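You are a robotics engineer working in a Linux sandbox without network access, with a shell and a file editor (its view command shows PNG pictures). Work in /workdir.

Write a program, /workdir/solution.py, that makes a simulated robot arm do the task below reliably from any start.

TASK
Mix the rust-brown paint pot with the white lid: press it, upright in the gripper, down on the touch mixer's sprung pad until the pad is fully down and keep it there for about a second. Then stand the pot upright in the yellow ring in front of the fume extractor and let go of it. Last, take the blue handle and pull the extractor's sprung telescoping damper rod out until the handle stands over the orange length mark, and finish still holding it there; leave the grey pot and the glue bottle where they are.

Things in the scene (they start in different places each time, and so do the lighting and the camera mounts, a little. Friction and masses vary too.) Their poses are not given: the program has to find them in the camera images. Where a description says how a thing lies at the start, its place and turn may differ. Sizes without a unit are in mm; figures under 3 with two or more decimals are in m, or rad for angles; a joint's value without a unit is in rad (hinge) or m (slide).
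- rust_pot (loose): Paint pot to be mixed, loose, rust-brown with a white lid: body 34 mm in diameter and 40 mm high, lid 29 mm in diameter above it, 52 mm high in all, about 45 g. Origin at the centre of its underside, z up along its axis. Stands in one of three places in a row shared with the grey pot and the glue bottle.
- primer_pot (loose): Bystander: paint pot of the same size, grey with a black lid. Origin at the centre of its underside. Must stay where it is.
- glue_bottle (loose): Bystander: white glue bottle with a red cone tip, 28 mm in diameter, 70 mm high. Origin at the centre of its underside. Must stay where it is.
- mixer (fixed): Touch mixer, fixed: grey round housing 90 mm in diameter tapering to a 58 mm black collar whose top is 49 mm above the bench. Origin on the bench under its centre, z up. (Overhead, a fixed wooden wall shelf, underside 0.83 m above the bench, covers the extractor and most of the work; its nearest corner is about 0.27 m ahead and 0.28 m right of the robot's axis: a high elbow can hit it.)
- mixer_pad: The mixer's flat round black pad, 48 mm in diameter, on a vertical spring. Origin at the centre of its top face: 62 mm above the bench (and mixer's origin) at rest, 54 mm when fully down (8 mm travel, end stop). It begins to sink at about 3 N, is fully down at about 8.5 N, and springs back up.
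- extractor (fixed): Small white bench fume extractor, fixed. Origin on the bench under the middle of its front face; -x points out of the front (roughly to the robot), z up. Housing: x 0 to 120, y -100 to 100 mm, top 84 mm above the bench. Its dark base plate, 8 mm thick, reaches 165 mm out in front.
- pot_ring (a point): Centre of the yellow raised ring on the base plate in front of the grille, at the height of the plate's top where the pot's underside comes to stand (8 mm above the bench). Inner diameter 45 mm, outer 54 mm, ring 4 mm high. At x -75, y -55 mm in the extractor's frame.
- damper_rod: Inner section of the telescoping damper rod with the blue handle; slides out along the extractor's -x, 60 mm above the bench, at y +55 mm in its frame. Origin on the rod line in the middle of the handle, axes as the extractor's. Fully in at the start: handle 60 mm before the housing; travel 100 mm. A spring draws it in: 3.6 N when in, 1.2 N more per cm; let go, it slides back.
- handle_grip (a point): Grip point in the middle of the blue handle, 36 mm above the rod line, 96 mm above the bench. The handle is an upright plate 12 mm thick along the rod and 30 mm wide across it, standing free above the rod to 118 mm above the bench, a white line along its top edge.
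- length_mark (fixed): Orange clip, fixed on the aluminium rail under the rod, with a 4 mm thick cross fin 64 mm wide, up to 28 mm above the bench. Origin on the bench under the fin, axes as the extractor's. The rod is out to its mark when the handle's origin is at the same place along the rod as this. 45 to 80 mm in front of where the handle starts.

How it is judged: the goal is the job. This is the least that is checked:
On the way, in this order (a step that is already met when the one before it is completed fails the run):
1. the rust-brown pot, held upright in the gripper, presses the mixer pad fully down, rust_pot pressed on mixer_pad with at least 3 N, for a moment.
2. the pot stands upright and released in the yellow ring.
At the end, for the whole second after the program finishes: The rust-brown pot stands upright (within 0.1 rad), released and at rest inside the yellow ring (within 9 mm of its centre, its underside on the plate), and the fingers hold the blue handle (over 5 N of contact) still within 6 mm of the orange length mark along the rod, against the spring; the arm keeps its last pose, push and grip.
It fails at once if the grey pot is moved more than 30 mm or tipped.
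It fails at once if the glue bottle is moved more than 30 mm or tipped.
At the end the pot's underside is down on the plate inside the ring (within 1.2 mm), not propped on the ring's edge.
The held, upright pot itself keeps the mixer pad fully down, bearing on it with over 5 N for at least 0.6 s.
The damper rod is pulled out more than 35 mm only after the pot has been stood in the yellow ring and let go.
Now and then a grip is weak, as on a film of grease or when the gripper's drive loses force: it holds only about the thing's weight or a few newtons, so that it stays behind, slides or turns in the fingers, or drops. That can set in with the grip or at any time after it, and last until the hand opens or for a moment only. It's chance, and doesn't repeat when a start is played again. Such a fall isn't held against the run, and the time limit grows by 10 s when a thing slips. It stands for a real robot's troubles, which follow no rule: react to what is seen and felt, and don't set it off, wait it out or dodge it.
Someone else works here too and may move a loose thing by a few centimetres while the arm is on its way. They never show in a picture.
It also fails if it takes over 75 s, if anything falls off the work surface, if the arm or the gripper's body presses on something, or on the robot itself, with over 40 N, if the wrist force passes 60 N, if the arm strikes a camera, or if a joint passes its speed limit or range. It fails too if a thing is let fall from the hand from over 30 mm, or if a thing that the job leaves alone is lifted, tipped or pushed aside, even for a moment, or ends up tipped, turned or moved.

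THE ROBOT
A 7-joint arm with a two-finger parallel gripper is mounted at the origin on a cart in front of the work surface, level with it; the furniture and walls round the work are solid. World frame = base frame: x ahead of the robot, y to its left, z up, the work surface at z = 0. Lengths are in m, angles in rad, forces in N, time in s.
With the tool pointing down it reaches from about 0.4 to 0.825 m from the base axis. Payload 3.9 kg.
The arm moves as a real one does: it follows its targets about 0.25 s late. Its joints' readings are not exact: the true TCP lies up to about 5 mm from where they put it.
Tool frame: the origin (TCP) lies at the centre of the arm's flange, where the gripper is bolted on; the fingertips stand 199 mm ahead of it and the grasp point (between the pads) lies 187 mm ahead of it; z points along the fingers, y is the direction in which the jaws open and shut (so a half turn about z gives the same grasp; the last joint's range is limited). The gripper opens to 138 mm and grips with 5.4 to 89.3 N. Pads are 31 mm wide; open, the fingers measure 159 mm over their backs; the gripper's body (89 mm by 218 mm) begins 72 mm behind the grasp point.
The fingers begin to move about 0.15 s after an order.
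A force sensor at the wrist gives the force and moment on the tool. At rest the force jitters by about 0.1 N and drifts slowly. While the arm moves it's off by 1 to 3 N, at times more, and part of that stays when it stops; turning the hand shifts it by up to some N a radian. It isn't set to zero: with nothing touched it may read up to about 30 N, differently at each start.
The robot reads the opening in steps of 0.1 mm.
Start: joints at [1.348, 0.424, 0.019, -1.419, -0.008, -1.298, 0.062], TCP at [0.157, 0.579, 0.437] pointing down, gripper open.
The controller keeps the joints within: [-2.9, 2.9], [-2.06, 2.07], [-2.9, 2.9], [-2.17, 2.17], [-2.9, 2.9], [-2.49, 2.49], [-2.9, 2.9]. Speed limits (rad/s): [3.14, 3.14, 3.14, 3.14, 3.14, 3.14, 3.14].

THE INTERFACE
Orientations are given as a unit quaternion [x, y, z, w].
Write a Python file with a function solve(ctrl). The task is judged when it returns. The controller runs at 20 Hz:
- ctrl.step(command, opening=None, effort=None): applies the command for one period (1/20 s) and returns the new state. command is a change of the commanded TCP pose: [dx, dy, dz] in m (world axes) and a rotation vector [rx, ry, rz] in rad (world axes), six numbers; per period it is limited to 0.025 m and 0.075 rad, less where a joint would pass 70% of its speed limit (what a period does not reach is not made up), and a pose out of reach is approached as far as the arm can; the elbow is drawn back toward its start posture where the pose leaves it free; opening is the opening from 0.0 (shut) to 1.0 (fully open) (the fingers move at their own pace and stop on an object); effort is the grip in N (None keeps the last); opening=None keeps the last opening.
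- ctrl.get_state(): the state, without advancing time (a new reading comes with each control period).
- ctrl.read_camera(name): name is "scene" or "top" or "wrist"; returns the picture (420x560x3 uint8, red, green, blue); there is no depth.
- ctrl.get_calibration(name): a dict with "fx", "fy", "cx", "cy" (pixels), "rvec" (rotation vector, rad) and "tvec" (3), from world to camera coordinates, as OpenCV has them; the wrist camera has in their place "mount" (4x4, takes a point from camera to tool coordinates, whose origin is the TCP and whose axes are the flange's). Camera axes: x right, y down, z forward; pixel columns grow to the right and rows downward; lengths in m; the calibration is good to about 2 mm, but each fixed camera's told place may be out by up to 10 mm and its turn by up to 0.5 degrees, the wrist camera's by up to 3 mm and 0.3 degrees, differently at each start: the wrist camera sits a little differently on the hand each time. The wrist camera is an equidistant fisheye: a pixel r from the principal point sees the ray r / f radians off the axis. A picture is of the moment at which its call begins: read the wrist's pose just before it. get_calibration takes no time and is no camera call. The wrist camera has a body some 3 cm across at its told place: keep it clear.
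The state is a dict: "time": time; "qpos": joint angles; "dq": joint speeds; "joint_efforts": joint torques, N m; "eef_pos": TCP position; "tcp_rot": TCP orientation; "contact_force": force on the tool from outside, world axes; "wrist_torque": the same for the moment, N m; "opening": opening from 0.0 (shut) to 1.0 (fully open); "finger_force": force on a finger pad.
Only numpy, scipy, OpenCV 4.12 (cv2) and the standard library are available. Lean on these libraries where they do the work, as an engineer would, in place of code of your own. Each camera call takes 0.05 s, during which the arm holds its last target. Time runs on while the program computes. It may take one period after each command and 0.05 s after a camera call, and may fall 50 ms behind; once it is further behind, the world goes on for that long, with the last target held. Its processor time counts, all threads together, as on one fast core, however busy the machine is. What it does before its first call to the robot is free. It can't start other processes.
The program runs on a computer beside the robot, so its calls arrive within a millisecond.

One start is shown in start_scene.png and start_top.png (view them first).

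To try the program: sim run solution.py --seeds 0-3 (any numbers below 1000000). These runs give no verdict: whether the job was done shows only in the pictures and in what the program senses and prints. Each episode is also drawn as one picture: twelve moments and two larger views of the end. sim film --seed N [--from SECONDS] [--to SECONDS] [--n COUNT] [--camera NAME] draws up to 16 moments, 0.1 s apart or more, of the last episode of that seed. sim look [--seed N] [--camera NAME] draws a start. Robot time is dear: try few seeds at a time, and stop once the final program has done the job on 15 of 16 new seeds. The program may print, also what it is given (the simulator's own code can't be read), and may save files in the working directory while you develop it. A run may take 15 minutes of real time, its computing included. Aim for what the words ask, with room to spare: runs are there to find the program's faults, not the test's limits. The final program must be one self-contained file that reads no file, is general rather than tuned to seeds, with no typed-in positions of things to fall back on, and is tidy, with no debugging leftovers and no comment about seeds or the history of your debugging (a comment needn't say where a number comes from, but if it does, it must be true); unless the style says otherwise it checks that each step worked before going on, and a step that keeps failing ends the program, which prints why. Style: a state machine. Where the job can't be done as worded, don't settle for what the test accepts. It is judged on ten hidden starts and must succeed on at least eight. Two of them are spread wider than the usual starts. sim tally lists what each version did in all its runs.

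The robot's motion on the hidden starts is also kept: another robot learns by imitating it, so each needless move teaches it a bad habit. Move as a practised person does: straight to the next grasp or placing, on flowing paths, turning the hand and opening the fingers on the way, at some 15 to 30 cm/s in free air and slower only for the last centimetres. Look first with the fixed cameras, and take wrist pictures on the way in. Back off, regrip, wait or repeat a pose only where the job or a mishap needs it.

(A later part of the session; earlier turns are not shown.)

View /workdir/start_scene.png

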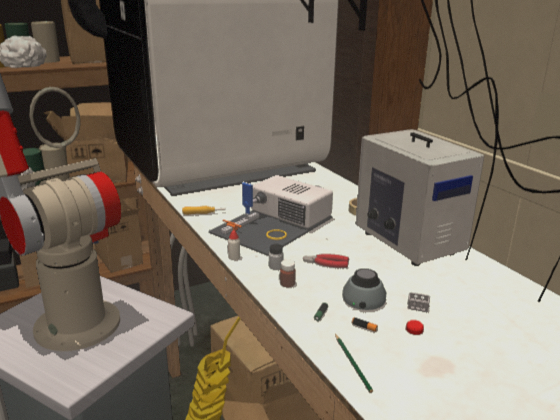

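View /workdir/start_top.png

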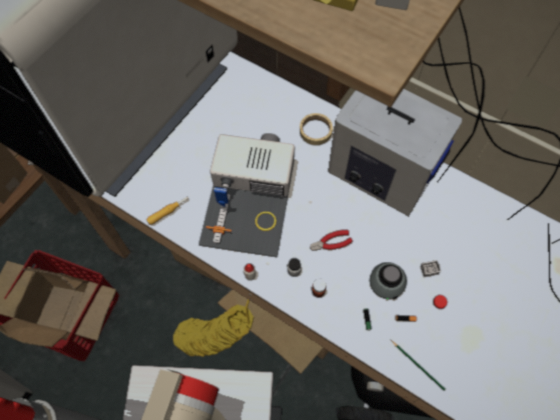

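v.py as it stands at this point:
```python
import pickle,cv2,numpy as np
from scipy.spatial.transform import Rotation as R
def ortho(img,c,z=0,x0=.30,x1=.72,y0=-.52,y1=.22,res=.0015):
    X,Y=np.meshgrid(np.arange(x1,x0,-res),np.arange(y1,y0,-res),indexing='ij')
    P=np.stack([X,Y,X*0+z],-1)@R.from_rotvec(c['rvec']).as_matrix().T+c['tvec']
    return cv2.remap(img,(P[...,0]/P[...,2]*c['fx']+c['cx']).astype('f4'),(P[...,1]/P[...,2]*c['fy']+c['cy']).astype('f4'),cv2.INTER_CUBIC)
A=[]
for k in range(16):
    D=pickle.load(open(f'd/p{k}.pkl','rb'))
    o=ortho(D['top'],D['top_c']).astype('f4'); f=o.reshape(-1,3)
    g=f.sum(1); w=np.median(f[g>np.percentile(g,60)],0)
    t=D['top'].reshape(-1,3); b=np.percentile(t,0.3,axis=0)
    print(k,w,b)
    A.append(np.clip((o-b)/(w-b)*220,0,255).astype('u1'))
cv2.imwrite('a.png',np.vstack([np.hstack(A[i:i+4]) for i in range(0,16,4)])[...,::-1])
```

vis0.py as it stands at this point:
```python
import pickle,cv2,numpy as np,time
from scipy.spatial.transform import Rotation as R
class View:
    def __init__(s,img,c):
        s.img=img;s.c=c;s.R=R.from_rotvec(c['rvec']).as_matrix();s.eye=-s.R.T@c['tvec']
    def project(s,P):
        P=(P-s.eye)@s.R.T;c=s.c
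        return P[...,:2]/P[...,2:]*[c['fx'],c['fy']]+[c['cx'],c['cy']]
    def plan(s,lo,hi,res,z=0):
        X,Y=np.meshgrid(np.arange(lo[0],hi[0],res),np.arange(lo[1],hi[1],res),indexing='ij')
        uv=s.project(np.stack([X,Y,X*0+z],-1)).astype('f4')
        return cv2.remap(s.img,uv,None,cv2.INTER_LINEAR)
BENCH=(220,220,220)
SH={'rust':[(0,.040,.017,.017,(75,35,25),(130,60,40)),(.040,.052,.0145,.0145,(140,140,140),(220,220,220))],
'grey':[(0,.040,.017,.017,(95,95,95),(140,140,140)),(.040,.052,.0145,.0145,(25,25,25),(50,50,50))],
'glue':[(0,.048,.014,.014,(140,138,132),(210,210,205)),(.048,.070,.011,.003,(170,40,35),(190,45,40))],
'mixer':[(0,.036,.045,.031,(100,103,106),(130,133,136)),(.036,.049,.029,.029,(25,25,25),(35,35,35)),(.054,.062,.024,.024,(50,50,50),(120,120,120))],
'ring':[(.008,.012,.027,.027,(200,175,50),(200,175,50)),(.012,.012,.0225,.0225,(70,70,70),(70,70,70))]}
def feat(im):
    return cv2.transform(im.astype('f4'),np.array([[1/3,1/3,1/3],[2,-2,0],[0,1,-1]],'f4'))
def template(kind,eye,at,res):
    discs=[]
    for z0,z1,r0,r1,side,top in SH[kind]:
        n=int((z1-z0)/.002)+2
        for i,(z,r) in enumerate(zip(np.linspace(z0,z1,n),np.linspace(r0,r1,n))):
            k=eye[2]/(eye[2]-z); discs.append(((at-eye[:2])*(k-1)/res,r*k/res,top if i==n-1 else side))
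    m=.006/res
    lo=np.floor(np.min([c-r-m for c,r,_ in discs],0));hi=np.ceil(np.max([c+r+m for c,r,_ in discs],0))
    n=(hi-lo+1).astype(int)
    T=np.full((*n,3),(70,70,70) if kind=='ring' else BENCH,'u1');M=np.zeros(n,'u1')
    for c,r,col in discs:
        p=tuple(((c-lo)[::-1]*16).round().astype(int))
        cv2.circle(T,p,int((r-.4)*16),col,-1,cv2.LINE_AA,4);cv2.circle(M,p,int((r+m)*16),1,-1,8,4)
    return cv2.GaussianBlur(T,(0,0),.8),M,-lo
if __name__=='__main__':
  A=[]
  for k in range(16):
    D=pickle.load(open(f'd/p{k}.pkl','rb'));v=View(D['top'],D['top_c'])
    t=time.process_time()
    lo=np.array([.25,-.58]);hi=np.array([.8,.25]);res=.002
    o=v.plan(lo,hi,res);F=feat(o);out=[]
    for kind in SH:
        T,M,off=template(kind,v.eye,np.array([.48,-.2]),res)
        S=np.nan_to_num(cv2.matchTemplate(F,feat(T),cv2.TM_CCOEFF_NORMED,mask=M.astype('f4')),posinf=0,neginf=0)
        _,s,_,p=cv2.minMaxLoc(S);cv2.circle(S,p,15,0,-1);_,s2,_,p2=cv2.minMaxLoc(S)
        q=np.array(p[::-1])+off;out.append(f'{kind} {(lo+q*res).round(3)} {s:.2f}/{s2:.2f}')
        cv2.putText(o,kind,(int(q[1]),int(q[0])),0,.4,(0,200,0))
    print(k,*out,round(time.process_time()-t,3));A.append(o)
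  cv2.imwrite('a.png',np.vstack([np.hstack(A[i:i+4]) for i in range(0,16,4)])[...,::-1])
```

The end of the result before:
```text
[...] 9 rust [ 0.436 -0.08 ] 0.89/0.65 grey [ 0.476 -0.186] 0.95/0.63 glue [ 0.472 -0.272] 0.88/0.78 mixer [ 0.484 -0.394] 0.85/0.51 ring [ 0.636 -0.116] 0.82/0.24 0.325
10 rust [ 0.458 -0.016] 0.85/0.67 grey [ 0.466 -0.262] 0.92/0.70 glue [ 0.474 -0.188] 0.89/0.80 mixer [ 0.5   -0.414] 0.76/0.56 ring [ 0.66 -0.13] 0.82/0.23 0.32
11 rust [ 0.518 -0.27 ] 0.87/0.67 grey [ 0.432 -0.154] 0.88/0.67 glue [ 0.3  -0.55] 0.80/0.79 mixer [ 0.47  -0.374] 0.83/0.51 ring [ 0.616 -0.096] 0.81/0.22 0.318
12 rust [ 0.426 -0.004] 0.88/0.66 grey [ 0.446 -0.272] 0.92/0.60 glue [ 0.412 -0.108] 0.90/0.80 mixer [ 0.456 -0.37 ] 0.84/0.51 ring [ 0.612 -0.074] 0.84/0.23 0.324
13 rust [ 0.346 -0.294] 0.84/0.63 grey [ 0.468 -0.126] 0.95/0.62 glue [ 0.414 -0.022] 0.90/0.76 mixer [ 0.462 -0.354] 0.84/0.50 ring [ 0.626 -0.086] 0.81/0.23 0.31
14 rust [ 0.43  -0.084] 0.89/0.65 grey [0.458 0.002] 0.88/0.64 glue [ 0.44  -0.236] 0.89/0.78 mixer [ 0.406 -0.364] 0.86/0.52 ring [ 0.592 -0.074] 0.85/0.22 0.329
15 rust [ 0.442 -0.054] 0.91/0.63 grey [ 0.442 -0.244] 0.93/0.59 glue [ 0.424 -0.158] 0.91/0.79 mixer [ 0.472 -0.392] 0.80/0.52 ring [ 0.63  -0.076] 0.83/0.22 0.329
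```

```bash
cd /workdir; cat > probe2.py <<'E'
import numpy as np, cv2, pickle, os
from scipy.spatial.transform import Rotation as R
exec(open('vis0.py').read().split("if __name__")[0])
def rot(h,t): return R.from_euler('z',h)*R.from_euler('y',-t)*R.from_euler('x',np.pi)
def solve(ctrl):
    s=ctrl.get_state()
    v=View(ctrl.read_camera('top'),ctrl.get_calibration('top'))
    lo=np.array([.3,-.52]);hi=np.array([.75,.1]);res=.002
    F=feat(v.plan(lo,hi,res));P={}
    for kind in SH:
        T,M,off=template(kind,v.eye,np.array([.48,-.2]),res)
        S=np.nan_to_num(cv2.matchTemplate(F,feat(T),cv2.TM_CCOEFF_NORMED,mask=M.astype('f4')),posinf=0,neginf=0)
        P[kind]=lo+(np.array(cv2.minMaxLoc(S)[3][::-1])+off)*res
    cp=np.array([.157,.579,.437]);cr=R.from_quat(ctrl.get_state()['tcp_rot'])
    x=np.r_[cp+cr.apply([0,0,.187]),np.arctan2(*cr.apply([1,0,0])[[1,0]]),0]
    L=[];I=[]
    def go(g,T,op=None,hold=.8):
        nonlocal x,cp,cr
        g=np.array(g);t0=ctrl.get_state()['time'];x0=x.copy();n=0
        while True:
            s=ctrl.get_state();u=(s['time']+.05-t0)/T
            w=min(u,1);w=w*w*(3-2*w);x=x0+(g-x0)*w
            r=rot(x[3],x[4]);p=x[:3]-r.apply([0,0,.187])
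            d=p-cp;d*=min(1,.024/(np.linalg.norm(d)+1e-9));dr=(r*cr.inv()).as_rotvec();dr*=min(1,.07/(np.linalg.norm(dr)+1e-9))
            s=ctrl.step(np.r_[d,dr],op);cp=cp+d;cr=R.from_rotvec(dr)*cr;L.append((s,cp,cr.as_quat()));n+=1
            done=(u-1)*T>hold
            if n%5==0 or done: I.append((ctrl.get_state(),ctrl.read_camera('wrist'),done))
            if done:break
    t=.2
    go([*P['rust'],.16,-1.2,t],4,.5)
    go([*P['rust'],.095,-1.2,t],1)
    go([*P['rust'],.14,-1.2,t],.6,hold=0)
    go([*P['mixer'],.14,-.55,t],1.5)
    go([*P['ring'],.16,-1.57,t],2,.25)
    go([*P['ring'],.07,-1.57,t],1)
    go([*P['ring'],.17,-1.57,t],1,hold=0)
    go([*(P['ring']+[.015,.11]),.16,-1.57,0],1,0.)
    k=len([f for f in os.listdir('d') if f.startswith('q')])
    pickle.dump(dict(L=L,I=I,P=P,c=ctrl.get_calibration('wrist')),open(f'd/q{k}.pkl','wb'))
E
sim run probe2.py --seeds 6-6;sim run probe2.py --seeds 3-3; ls pics d
```

```text
seed 6: ran (19.18 s, 0.28 s of it while the program computed)
  peaks (forces smoothed over 0.04 s; joint_speed as a share of its limit): {'wrist_N': 2.09, 'joint_speed': 0.42}
seed 6 drawn, picture: /workdir/pics/film_17_6.png
1 run
seed 3: ran (19.18 s, 0.28 s of it while the program computed)
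  peaks (forces smoothed over 0.04 s; joint_speed as a share of its limit): {'wrist_N': 1.85, 'joint_speed': 0.4}; upsets: ['rust_pot was moved 25 mm at 3.1 s']
seed 3 drawn, picture: /workdir/pics/film_18_3.png
1 run
d:
p0.pkl
p1.pkl
p10.pkl
p11.pkl
p12.pkl
p13.pkl
p14.pkl
p15.pkl
p2.pkl
p3.pkl
p4.pkl
p5.pkl
p6.pkl
p7.pkl
p8.pkl
p9.pkl
q0.pkl
q1.pkl

pics:
film_17_6.png
film_18_3.png
look_1.png
```

```bash
cd /workdir; cat > v.py <<'E'
import pickle,cv2,numpy as np
from scipy.spatial.transform import Rotation as R
np.set_printoptions(precision=2,suppress=True,linewidth=200)
A=[]
for k in (0,1):
    D=pickle.load(open(f'd/q{k}.pkl','rb'))
    A+=[im for s,im,d in D['I'] if d]
cv2.imwrite('a.png',np.vstack([np.hstack(A[i:i+4]) for i in range(0,16,4)])[...,::-1])
for s,cp,cq in D['L'][::4]:
    print(f"{s['time']:.2f}",cp*1000,(s['eef_pos']-cp)*1000,(R.from_quat(s['tcp_rot'])*R.from_quat(cq).inv()).as_rotvec()*1000,s['contact_force'],s['qpos'],round(s['opening'],3))
E
python3 v.py
```

View /workdir/a.png

View /workdir/pics/film_18_3.png

```text
0.29 [155.81 577.6  436.97] [-1.32  4.95 -5.87] [-5.14  7.15  1.16] [6.21 0.08 0.6 ] [ 1.35  0.43  0.03 -1.42 -0.01 -1.29  0.07] 1.0
0.49 [159.5  568.54 436.  ] [-4.53 13.85 -3.42] [-1.39  2.87 26.6 ] [ 6.18 -0.95 -0.33] [ 1.35  0.43  0.02 -1.42 -0.01 -1.29  0.07] 0.878
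0.74 [170.29 541.86 433.13] [-12.73  26.79   2.34] [-0.17 -5.97 77.21] [6.42 0.19 0.41] [ 1.35  0.41  0.   -1.45 -0.01 -1.27  0.09] 0.512
0.99 [186.71 500.57 428.67] [-16.38  39.5    4.81] [ -4.25  -5.82 117.89] [ 6.64  0.79 -0.57] [ 1.35  0.36 -0.03 -1.52  0.   -1.24  0.13] 0.501
1.24 [207.45 447.42 422.85] [-19.77  50.47   7.06] [-10.99  -2.81 153.38] [6.77 0.52 2.16] [ 1.33  0.31 -0.07 -1.62  0.01 -1.2   0.19] 0.5
1.49 [230.02 388.75 416.32] [-21.09  54.67   8.09] [-13.8    0.1  170.72] [ 7.04 -0.8  -1.17] [ 1.31  0.24 -0.14 -1.73  0.01 -1.15  0.27] 0.5
1.69 [252.1  331.13 409.77] [-24.92  65.77   9.45] [ -7.01   3.47 200.62] [8.26 1.36 1.71] [ 1.29  0.19 -0.19 -1.81  0.01 -1.1   0.34] 0.5
1.94 [279.55 260.24 401.49] [-25.52  69.44  10.45] [ -8.72   8.81 216.64] [ 8.14 -2.26 -0.1 ] [ 1.24  0.12 -0.26 -1.91 -0.   -1.05  0.44] 0.5
2.19 [308.3  188.31 392.83] [-26.13  69.92  10.94] [ -6.96  12.84 224.3 ] [ 6.59  0.46 -1.32] [ 1.18  0.07 -0.34 -1.99 -0.02 -1.01  0.52] 0.5
2.44 [338.06 117.62 384.04] [-28.09  69.25  10.68] [ -2.96  15.39 226.86] [ 6.22 -2.    1.11] [ 1.1   0.05 -0.44 -2.04 -0.04 -0.97  0.59] 0.5
2.69 [366.17  54.94 376.04] [-26.27  60.14  11.18] [  2.65   9.64 201.9 ] [ 8.19 -0.76 -1.71] [ 0.99  0.06 -0.55 -2.06 -0.04 -0.93  0.61] 0.5
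2.89 [392.6   -0.55 368.82] [-33.14  61.08   7.8 ] [  5.28  22.5  211.81] [ 4.42 -0.5  -1.63] [ 0.89  0.11 -0.62 -2.06 -0.01 -0.9   0.61] 0.5
3.14 [421.85 -58.31 361.2 ] [-33.57  58.14   7.47] [  9.2   20.3  197.67] [ 5.15 -0.23  0.26] [ 0.74  0.2  -0.68 -2.01  0.05 -0.87  0.58] 0.5
3.39 [ 448.58 -108.35  354.55] [-32.18  49.58   7.27] [ 10.01  17.3  166.91] [ 4.77 -2.56 -0.28] [ 0.57  0.29 -0.7  -1.95  0.12 -0.85  0.57] 0.5
3.64 [ 471.03 -148.78  349.18] [-29.43  36.82   7.33] [  5.77  11.43 126.43] [ 6.33 -1.47  0.82] [ 0.42  0.37 -0.7  -1.87  0.16 -0.85  0.59] 0.5
3.89 [ 487.34 -177.44  345.38] [-24.    23.71   6.18] [ 1.33  7.47 82.98] [ 6.41 -1.5  -0.12] [ 0.3   0.44 -0.68 -1.8   0.18 -0.86  0.64] 0.5
4.09 [ 494.78 -190.34  343.67] [-18.8   13.48   4.87] [-0.39  6.2  47.45] [ 6.11 -1.06  0.58] [ 0.23  0.47 -0.66 -1.76  0.18 -0.87  0.68] 0.5
4.34 [ 496.54 -193.37  343.27] [-6.03  3.13  1.8 ] [-4.46  2.1   8.66] [ 6.02 -1.98 -0.51] [ 0.18  0.5  -0.63 -1.72  0.17 -0.87  0.73] 0.5
4.59 [ 496.54 -193.37  343.27] [-0.97  0.77 -0.44] [-7.26  5.28 -0.5 ] [ 6.15 -0.88  0.49] [ 0.16  0.5  -0.6  -1.71  0.15 -0.87  0.75] 0.5
4.84 [ 496.54 -193.37  343.27] [ 1.41  0.49 -1.53] [-9.32  7.07 -0.52] [ 6.17 -0.2  -0.23] [ 0.14  0.5  -0.57 -1.71  0.13 -0.87  0.77] 0.5
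5.09 [ 496.54 -193.37  343.27] [ 2.46 -0.09  1.65] [-10.83  -1.6    0.05] [ 7.02 -1.11  0.33] [ 0.13  0.48 -0.54 -1.72  0.11 -0.87  0.79] 0.5
5.34 [ 496.54 -193.37  336.51] [ 0.68 -0.02  7.03] [-9.2   0.9  -1.22] [ 6.11 -0.6   0.05] [ 0.11  0.48 -0.52 -1.72  0.09 -0.86  0.8 ] 0.5
5.59 [ 496.54 -193.37  315.63] [ 0.01  0.02 20.39] [-8.71 -1.21 -1.37] [ 6.6  -0.75  0.18] [ 0.09  0.47 -0.49 -1.74  0.08 -0.84  0.82] 0.5
5.84 [ 496.54 -193.37  292.31] [-0.28  0.14 24.48] [-8.18 -1.88 -1.55] [ 5.13 -1.04  0.06] [ 0.07  0.49 -0.46 -1.77  0.07 -0.8   0.83] 0.5
6.09 [ 496.54 -193.37  278.74] [ 0.07  0.1  14.35] [-8.62  1.91 -1.57] [ 6.16 -0.83 -0.38] [ 0.05  0.51 -0.43 -1.79  0.07 -0.75  0.84] 0.5
6.29 [ 496.54 -193.37  278.27] [0.04 0.08 4.2 ] [-8.63  2.72 -1.62] [ 6.07 -0.62 -0.09] [ 0.04  0.52 -0.42 -1.81  0.06 -0.72  0.84] 0.5
6.54 [ 496.54 -193.37  278.27] [0.14 0.05 0.27] [-8.79  3.36 -1.55] [ 5.94 -0.6   0.22] [ 0.03  0.52 -0.4  -1.81  0.05 -0.71  0.85] 0.5
6.79 [ 496.54 -193.37  278.27] [ 0.29  0.08 -2.24] [-8.77  7.46 -1.49] [ 6.2  -0.59  0.09] [ 0.02  0.52 -0.38 -1.82  0.04 -0.71  0.87] 0.5
7.09 [ 496.54 -193.37  279.16] [ 0.13  0.06 -1.64] [-8.67  4.34 -1.58] [ 6.21 -1.04  0.21] [ 0.    0.52 -0.37 -1.82  0.02 -0.71  0.88] 0.5
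7.29 [ 496.54 -193.37  295.2 ] [  0.13   0.07 -14.94] [-9.27  1.13 -1.07] [ 6.56 -1.47 -0.44] [-0.    0.51 -0.36 -1.82  0.01 -0.71  0.89] 0.5
7.54 [ 496.54 -193.37  319.94] [ -2.57   0.48 -24.47] [-6.43  8.38 -2.78] [ 6.7  -0.99 -0.7 ] [-0.01  0.48 -0.35 -1.81 -0.   -0.75  0.9 ] 0.5
7.84 [ 495.92 -195.04  323.27] [ 0.21  1.82 -3.96] [-8.25  2.33 -9.8 ] [ 5.82 -1.43  0.23] [-0.01  0.45 -0.34 -1.79 -0.02 -0.8   0.91] 0.5
8.09 [ 489.91 -211.54  323.27] [ 6.57 17.36 -0.17] [ -8.24   2.6  -65.45] [ 6.31 -0.68  0.09] [-0.03  0.44 -0.32 -1.78 -0.03 -0.81  0.89] 0.5
8.29 [ 482.06 -233.88  323.27] [12.26 27.04  2.28] [  -9.35   -2.01 -111.43] [ 5.41 -0.33  0.99] [-0.07  0.43 -0.3  -1.78 -0.04 -0.8   0.8 ] 0.5
8.54 [ 470.98 -267.36  323.27] [15.59 33.75  3.44] [ -12.46   -4.35 -143.98] [ 7.24 -0.73 -0.34] [-0.17  0.42 -0.24 -1.79 -0.04 -0.77  0.63] 0.5
8.79 [ 460.97 -299.99  323.27] [13.61 32.72  2.93] [ -12.7    -2.69 -145.54] [ 5.97 -0.55  0.12] [-0.29  0.41 -0.18 -1.79 -0.02 -0.76  0.4 ] 0.5
9.04 [ 454.22 -323.66  323.27] [ 6.54 24.61 -0.36] [  -9.28    4.97 -109.55] [ 6.58  0.6  -0.9 ] [-0.42  0.4  -0.11 -1.79  0.   -0.75  0.17] 0.5
9.29 [ 452.33 -330.58  323.27] [0.5  6.68 1.58] [-13.13  -2.1  -42.32] [ 5.84 -1.12  0.34] [-0.5   0.4  -0.07 -1.77  0.02 -0.76  0.01] 0.5
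9.49 [ 452.33 -330.58  323.27] [-1.15  0.63  2.41] [-12.45  -4.8  -11.54] [ 6.31 -1.05  0.21] [-0.53  0.4  -0.06 -1.77  0.03 -0.76 -0.04] 0.5
9.74 [ 452.33 -330.58  323.27] [-0.34  0.29  2.3 ] [-10.89  -6.12  -2.12] [ 6.68 -1.05  0.33] [-0.53  0.41 -0.05 -1.77  0.03 -0.76 -0.05] 0.5
9.99 [ 452.33 -330.58  323.27] [0.   0.32 0.64] [-8.92 -3.9  -1.05] [ 6.28 -0.77 -0.15] [-0.53  0.41 -0.05 -1.77  0.03 -0.76 -0.05] 0.5
10.24 [ 455.05 -325.96  323.59] [-2.75 -4.34 -0.17] [-8.14 -2.8  15.16] [ 6.46 -0.94  0.05] [-0.53  0.41 -0.05 -1.77  0.03 -0.76 -0.05] 0.5
10.49 [ 470.16 -300.71  325.35] [-11.93 -20.9   -1.5 ] [-5.07 -4.95 79.21] [ 5.48 -0.92  0.44] [-0.51  0.41 -0.06 -1.77  0.03 -0.76 -0.  ] 0.256
10.74 [ 495.43 -259.72  328.24] [-21.75 -36.3   -2.79] [ -4.88  -3.07 133.15] [ 6.74 -0.08 -1.25] [-0.42  0.41 -0.1  -1.76  0.   -0.76  0.17] 0.25
10.94 [ 520.52 -220.45  331.04] [-27.7  -45.18  -3.38] [ -4.36  -1.13 165.78] [ 5.88 -1.03 -0.27] [-0.32  0.42 -0.14 -1.75 -0.02 -0.78  0.36] 0.25
11.19 [ 554.57 -169.17  334.77] [-31.36 -48.86  -4.01] [ -2.26   0.53 190.67] [ 6.31  0.1  -0.61] [-0.17  0.45 -0.19 -1.72 -0.05 -0.82  0.64] 0.25
11.44 [ 587.43 -121.58  338.31] [-30.94 -44.99  -4.08] [ -0.57   1.74 188.09] [ 4.77 -0.08  0.22] [-0.04  0.49 -0.23 -1.66 -0.07 -0.89  0.94] 0.25
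11.69 [614.44 -83.68 341.19] [-25.01 -31.6   -3.79] [  0.86   1.89 162.9 ] [ 6.81  2.43 -0.47] [ 0.07  0.53 -0.25 -1.57 -0.07 -0.97  1.2 ] 0.25
11.94 [630.96 -60.96 342.95] [-15.68 -17.4   -2.55] [ -3.78   3.67 108.94] [ 7.57  1.46 -0.22] [ 0.14  0.58 -0.26 -1.49 -0.07 -1.05  1.4 ] 0.25
12.14 [633.97 -56.85 343.27] [-6.16 -3.58 -1.4 ] [-5.35  3.9  51.48] [6.78 0.27 0.3 ] [ 0.16  0.6  -0.26 -1.45 -0.07 -1.09  1.5 ] 0.25
12.39 [633.97 -56.85 343.27] [-1.02  0.72 -0.12] [-5.36  0.73 11.35] [ 5.91 -0.48  0.23] [ 0.17  0.61 -0.25 -1.43 -0.07 -1.1   1.55] 0.25
12.64 [633.97 -56.85 343.27] [-0.36 -0.25 -0.79] [-7.01  5.08  4.44] [ 6.4  -1.08 -0.12] [ 0.16  0.61 -0.24 -1.43 -0.08 -1.11  1.56] 0.25
12.89 [633.97 -56.85 343.27] [ 0.48 -1.21 -1.91] [-7.66  7.15  2.66] [ 5.87 -0.7  -0.23] [ 0.15  0.61 -0.23 -1.43 -0.09 -1.11  1.56] 0.25
13.14 [633.97 -56.85 333.91] [ 1.03 -1.18  8.62] [-7.79  4.52  2.8 ] [ 5.82 -0.7  -0.02] [ 0.14  0.61 -0.22 -1.43 -0.09 -1.11  1.57] 0.25
13.39 [633.97 -56.85 305.  ] [-0.54 -1.25 30.29] [-6.66 -1.67  2.73] [ 6.   -0.9   0.86] [ 0.13  0.61 -0.21 -1.45 -0.1  -1.09  1.58] 0.25
13.64 [633.97 -56.85 272.71] [-0.8  -1.08 33.18] [-6.41  1.53  2.82] [ 6.33 -1.05 -0.1 ] [ 0.13  0.63 -0.2  -1.48 -0.11 -1.03  1.59] 0.25
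13.89 [633.97 -56.85 253.92] [-0.58 -1.11 19.39] [-7.02  5.18  2.88] [ 5.45 -1.71 -0.63] [ 0.12  0.67 -0.19 -1.52 -0.11 -0.97  1.6 ] 0.25
14.09 [633.97 -56.85 253.27] [-0.7  -1.17  5.51] [-7.15  5.84  2.83] [ 5.1  -0.52 -0.67] [ 0.12  0.68 -0.18 -1.53 -0.11 -0.94  1.61] 0.25
14.34 [633.97 -56.85 253.27] [-0.67 -1.21  1.04] [-7.21  4.95  2.88] [ 6.2  -0.71 -0.32] [ 0.12  0.69 -0.18 -1.53 -0.12 -0.93  1.62] 0.25
14.59 [633.97 -56.85 253.27] [-0.7  -1.19 -0.08] [-7.22  5.72  2.87] [ 5.75 -0.72 -0.04] [ 0.11  0.69 -0.17 -1.54 -0.12 -0.93  1.62] 0.25
14.89 [633.97 -56.85 254.  ] [-0.7  -1.19 -1.88] [-7.33  7.29  2.86] [ 5.64 -0.69 -0.07] [ 0.11  0.69 -0.16 -1.54 -0.13 -0.93  1.63] 0.25
15.09 [633.97 -56.85 268.9 ] [ -0.6   -1.15 -17.07] [-7.48  8.77  3.49] [ 6.22 -1.22 -0.49] [ 0.11  0.69 -0.16 -1.54 -0.13 -0.93  1.63] 0.25
15.34 [633.97 -56.85 303.27] [ -3.71  -1.43 -35.5 ] [-7.15 18.91 -0.06] [ 5.43 -0.3  -1.38] [ 0.1   0.66 -0.15 -1.53 -0.14 -0.97  1.63] 0.25
15.59 [633.97 -56.85 337.65] [ -1.09  -1.13 -33.92] [-6.85  6.58  2.41] [ 5.59 -0.37 -1.32] [ 0.1   0.62 -0.15 -1.5  -0.14 -1.03  1.62] 0.25
15.84 [633.97 -56.85 353.27] [ -0.61  -1.24 -16.45] [-7.21  3.99  2.76] [ 6.03 -0.87 -0.09] [ 0.09  0.59 -0.14 -1.46 -0.15 -1.1   1.61] 0.25
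16.09 [635.53 -49.23 352.97] [-2.25 -8.44 -2.42] [-26.59   5.34   2.77] [ 5.39 -1.05 -0.8 ] [ 0.09  0.58 -0.13 -1.44 -0.15 -1.13  1.61] 0.207
16.34 [640.36 -25.77 351.51] [ -5.35 -26.4    0.91] [-66.5    6.09  -1.35] [ 6.16 -1.73 -0.29] [ 0.08  0.58 -0.11 -1.43 -0.13 -1.14  1.61] 0.003
16.59 [645.75   0.32 348.99] [ -5.86 -27.44   2.82] [-75.55   3.65   1.85] [ 5.65 -0.5   0.37] [ 0.08  0.58 -0.08 -1.42 -0.08 -1.15  1.62] 0.003
16.84 [648.89  15.47 347.07] [ -4.33 -13.58   4.78] [-49.56  -0.5    8.78] [ 7.3   0.91 -0.89] [ 0.09  0.58 -0.04 -1.41 -0.03 -1.16  1.63] 0.003
17.04 [649.  16. 347.] [-2.21 -2.24  3.72] [-19.53  -0.4    9.49] [ 6.26 -0.25  0.37] [ 0.09  0.58 -0.02 -1.4  -0.01 -1.16  1.64] 0.003
17.29 [649.  16. 347.] [-1.06 -1.26  0.94] [-9.04  3.56  4.79] [ 6.51 -0.77 -0.18] [ 0.08  0.58 -0.01 -1.4  -0.   -1.17  1.64] 0.003
17.54 [649.  16. 347.] [-0.74 -1.41  0.28] [-6.73  4.39  3.2 ] [ 5.95 -0.6  -0.07] [ 0.08  0.58 -0.01 -1.4  -0.   -1.17  1.64] 0.003
```

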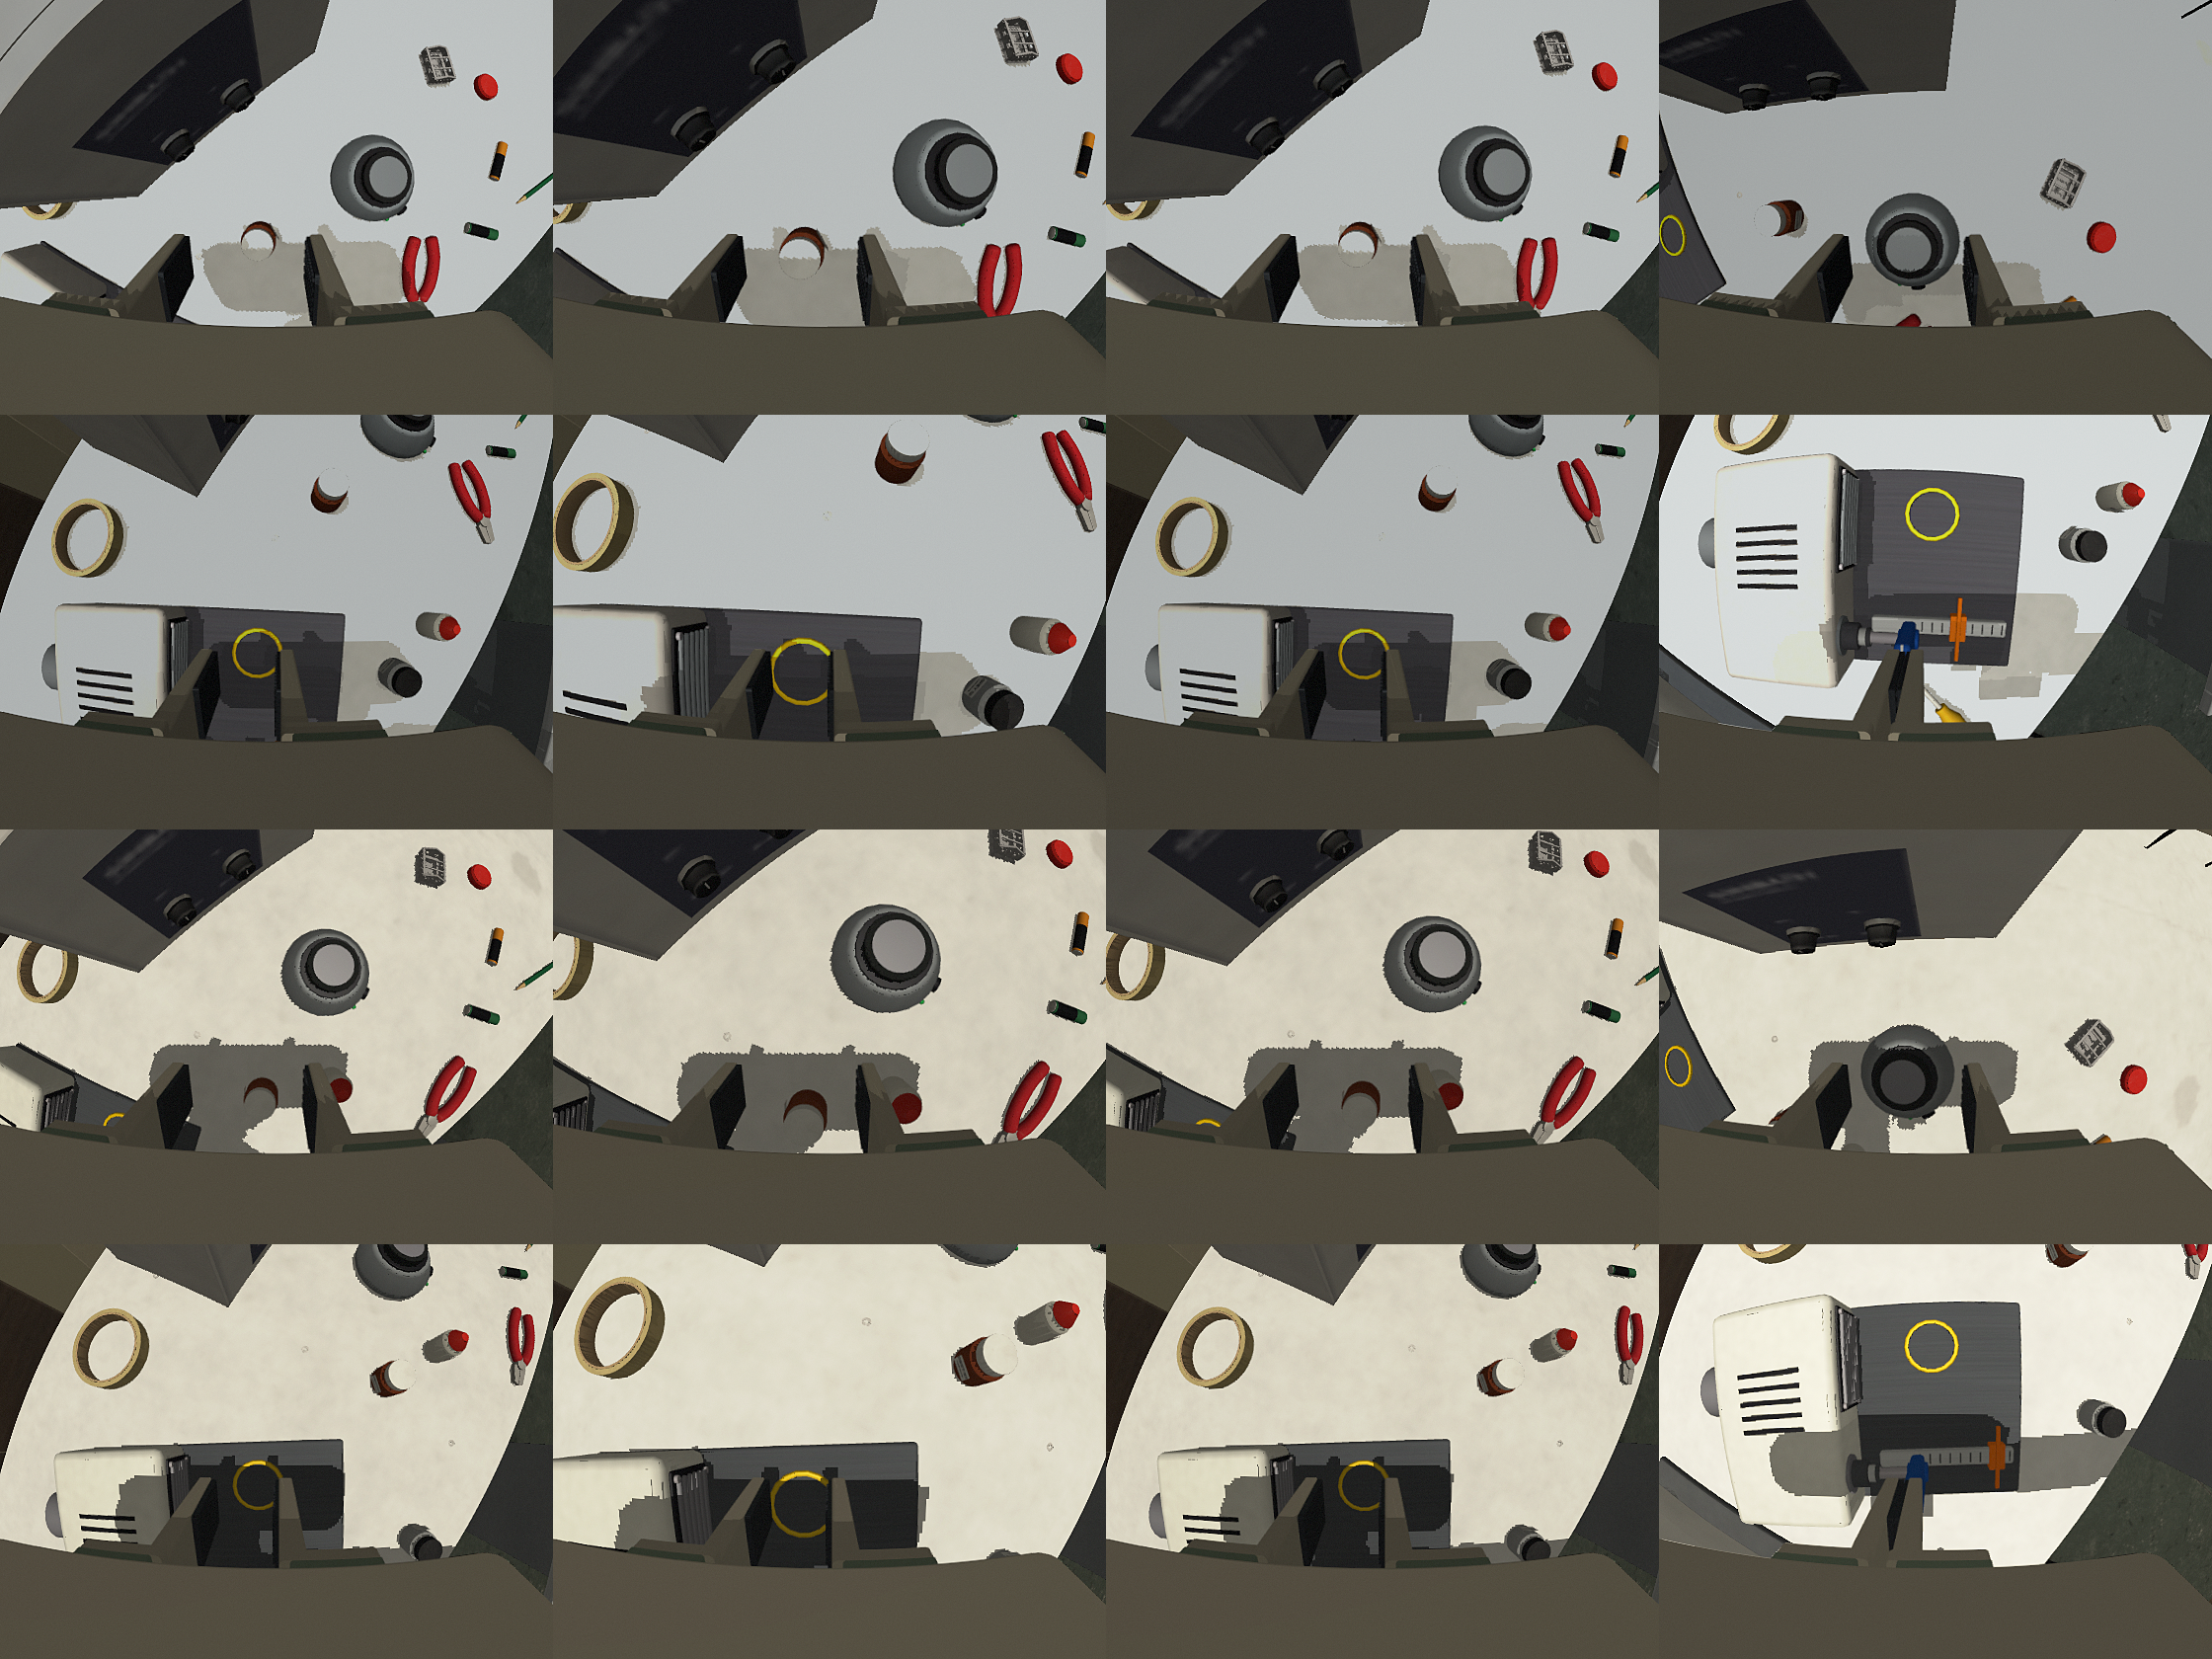

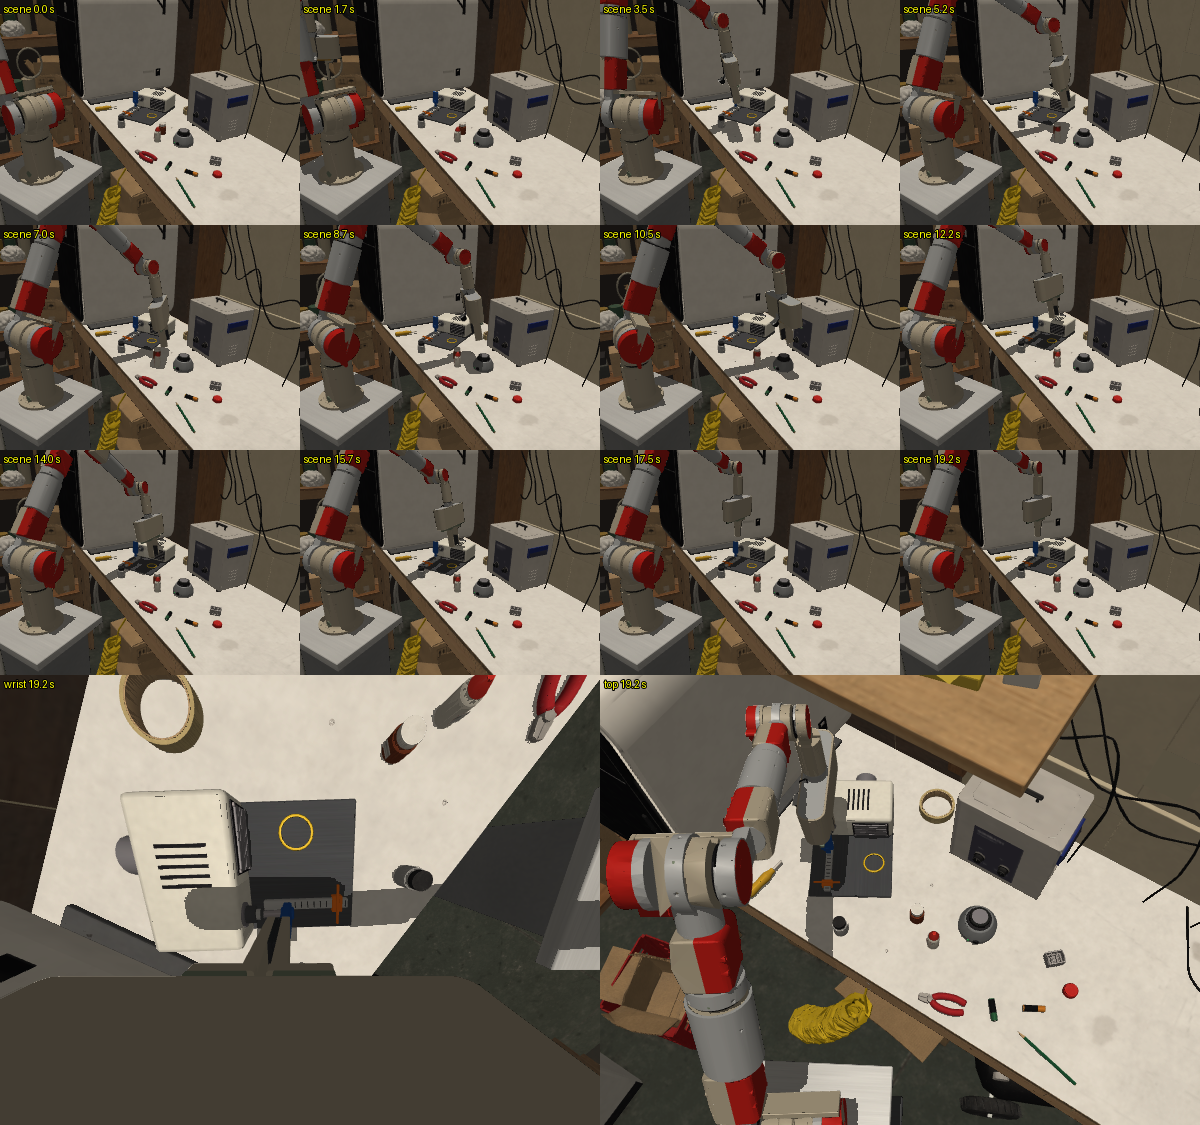

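```bash
cd /workdir; cat > v.py <<'E'
import pickle,cv2,numpy as np
from scipy.spatial.transform import Rotation as R
from scipy.optimize import least_squares
np.set_printoptions(precision=4,suppress=True,linewidth=200)
D0=pickle.load(open(f'd/q0.pkl','rb'));D1=pickle.load(open(f'd/q1.pkl','rb'))
A=[im for s,im,d in D0['I'] if d];B=[im for s,im,d in D1['I'] if d]
def z(im,x,y,h=50): return cv2.resize(np.ascontiguousarray(im[y-h:y+h,x-h:x+h]),(500,500),interpolation=cv2.INTER_CUBIC)
k=[i for i,(s,im,d) in enumerate(D0['I']) if d]
C=[z(A[1],252,255),z(A[5],355,50),z(B[5],435,120),z(B[1],255,280),z(A[7],280,215,70),z(D0['I'][k[6]+3][1],280,260,90),z(D0['I'][k[6]+4][1],280,240,90),z(A[1],400,175,70)]
P=pickle.load(open('d/p5.pkl','rb'))
C+=[z(P['scene'],250,205,35),z(P['scene'],320,275,35),z(D0['I'][12][1],280,210,200),z(D0['I'][14][1],280,210,200)]
cv2.imwrite('a.png',np.vstack([np.hstack(C[i:i+4]) for i in range(0,12,4)])[...,::-1])
Q=np.array([s['qpos'] for s,_,_ in D1['L']][::5]);X=np.array([s['eef_pos'] for s,_,_ in D1['L']][::5])
def fk(q,d):
    r=R.from_euler('ZYZ',q[:,:3]);p=np.array([0,0,d[0]])+r.apply([0,0,d[1]])
    r=r*R.from_euler('YZ',np.c_[-q[:,3],q[:,4]]);p=p+r.apply([0,0,d[2]])
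    r=r*R.from_euler('Y',-q[:,5]);return p+r.apply([0,0,d[3]])
f=least_squares(lambda d:(fk(Q,d)-X).ravel(),[.3,.4,.4,.2]);print(f.x,abs(f.fun).max())
E
python3 v.py
```

View /workdir/a.png

```text
[0.3856 0.4727 0.393  0.268 ] 0.046464389461657096
```

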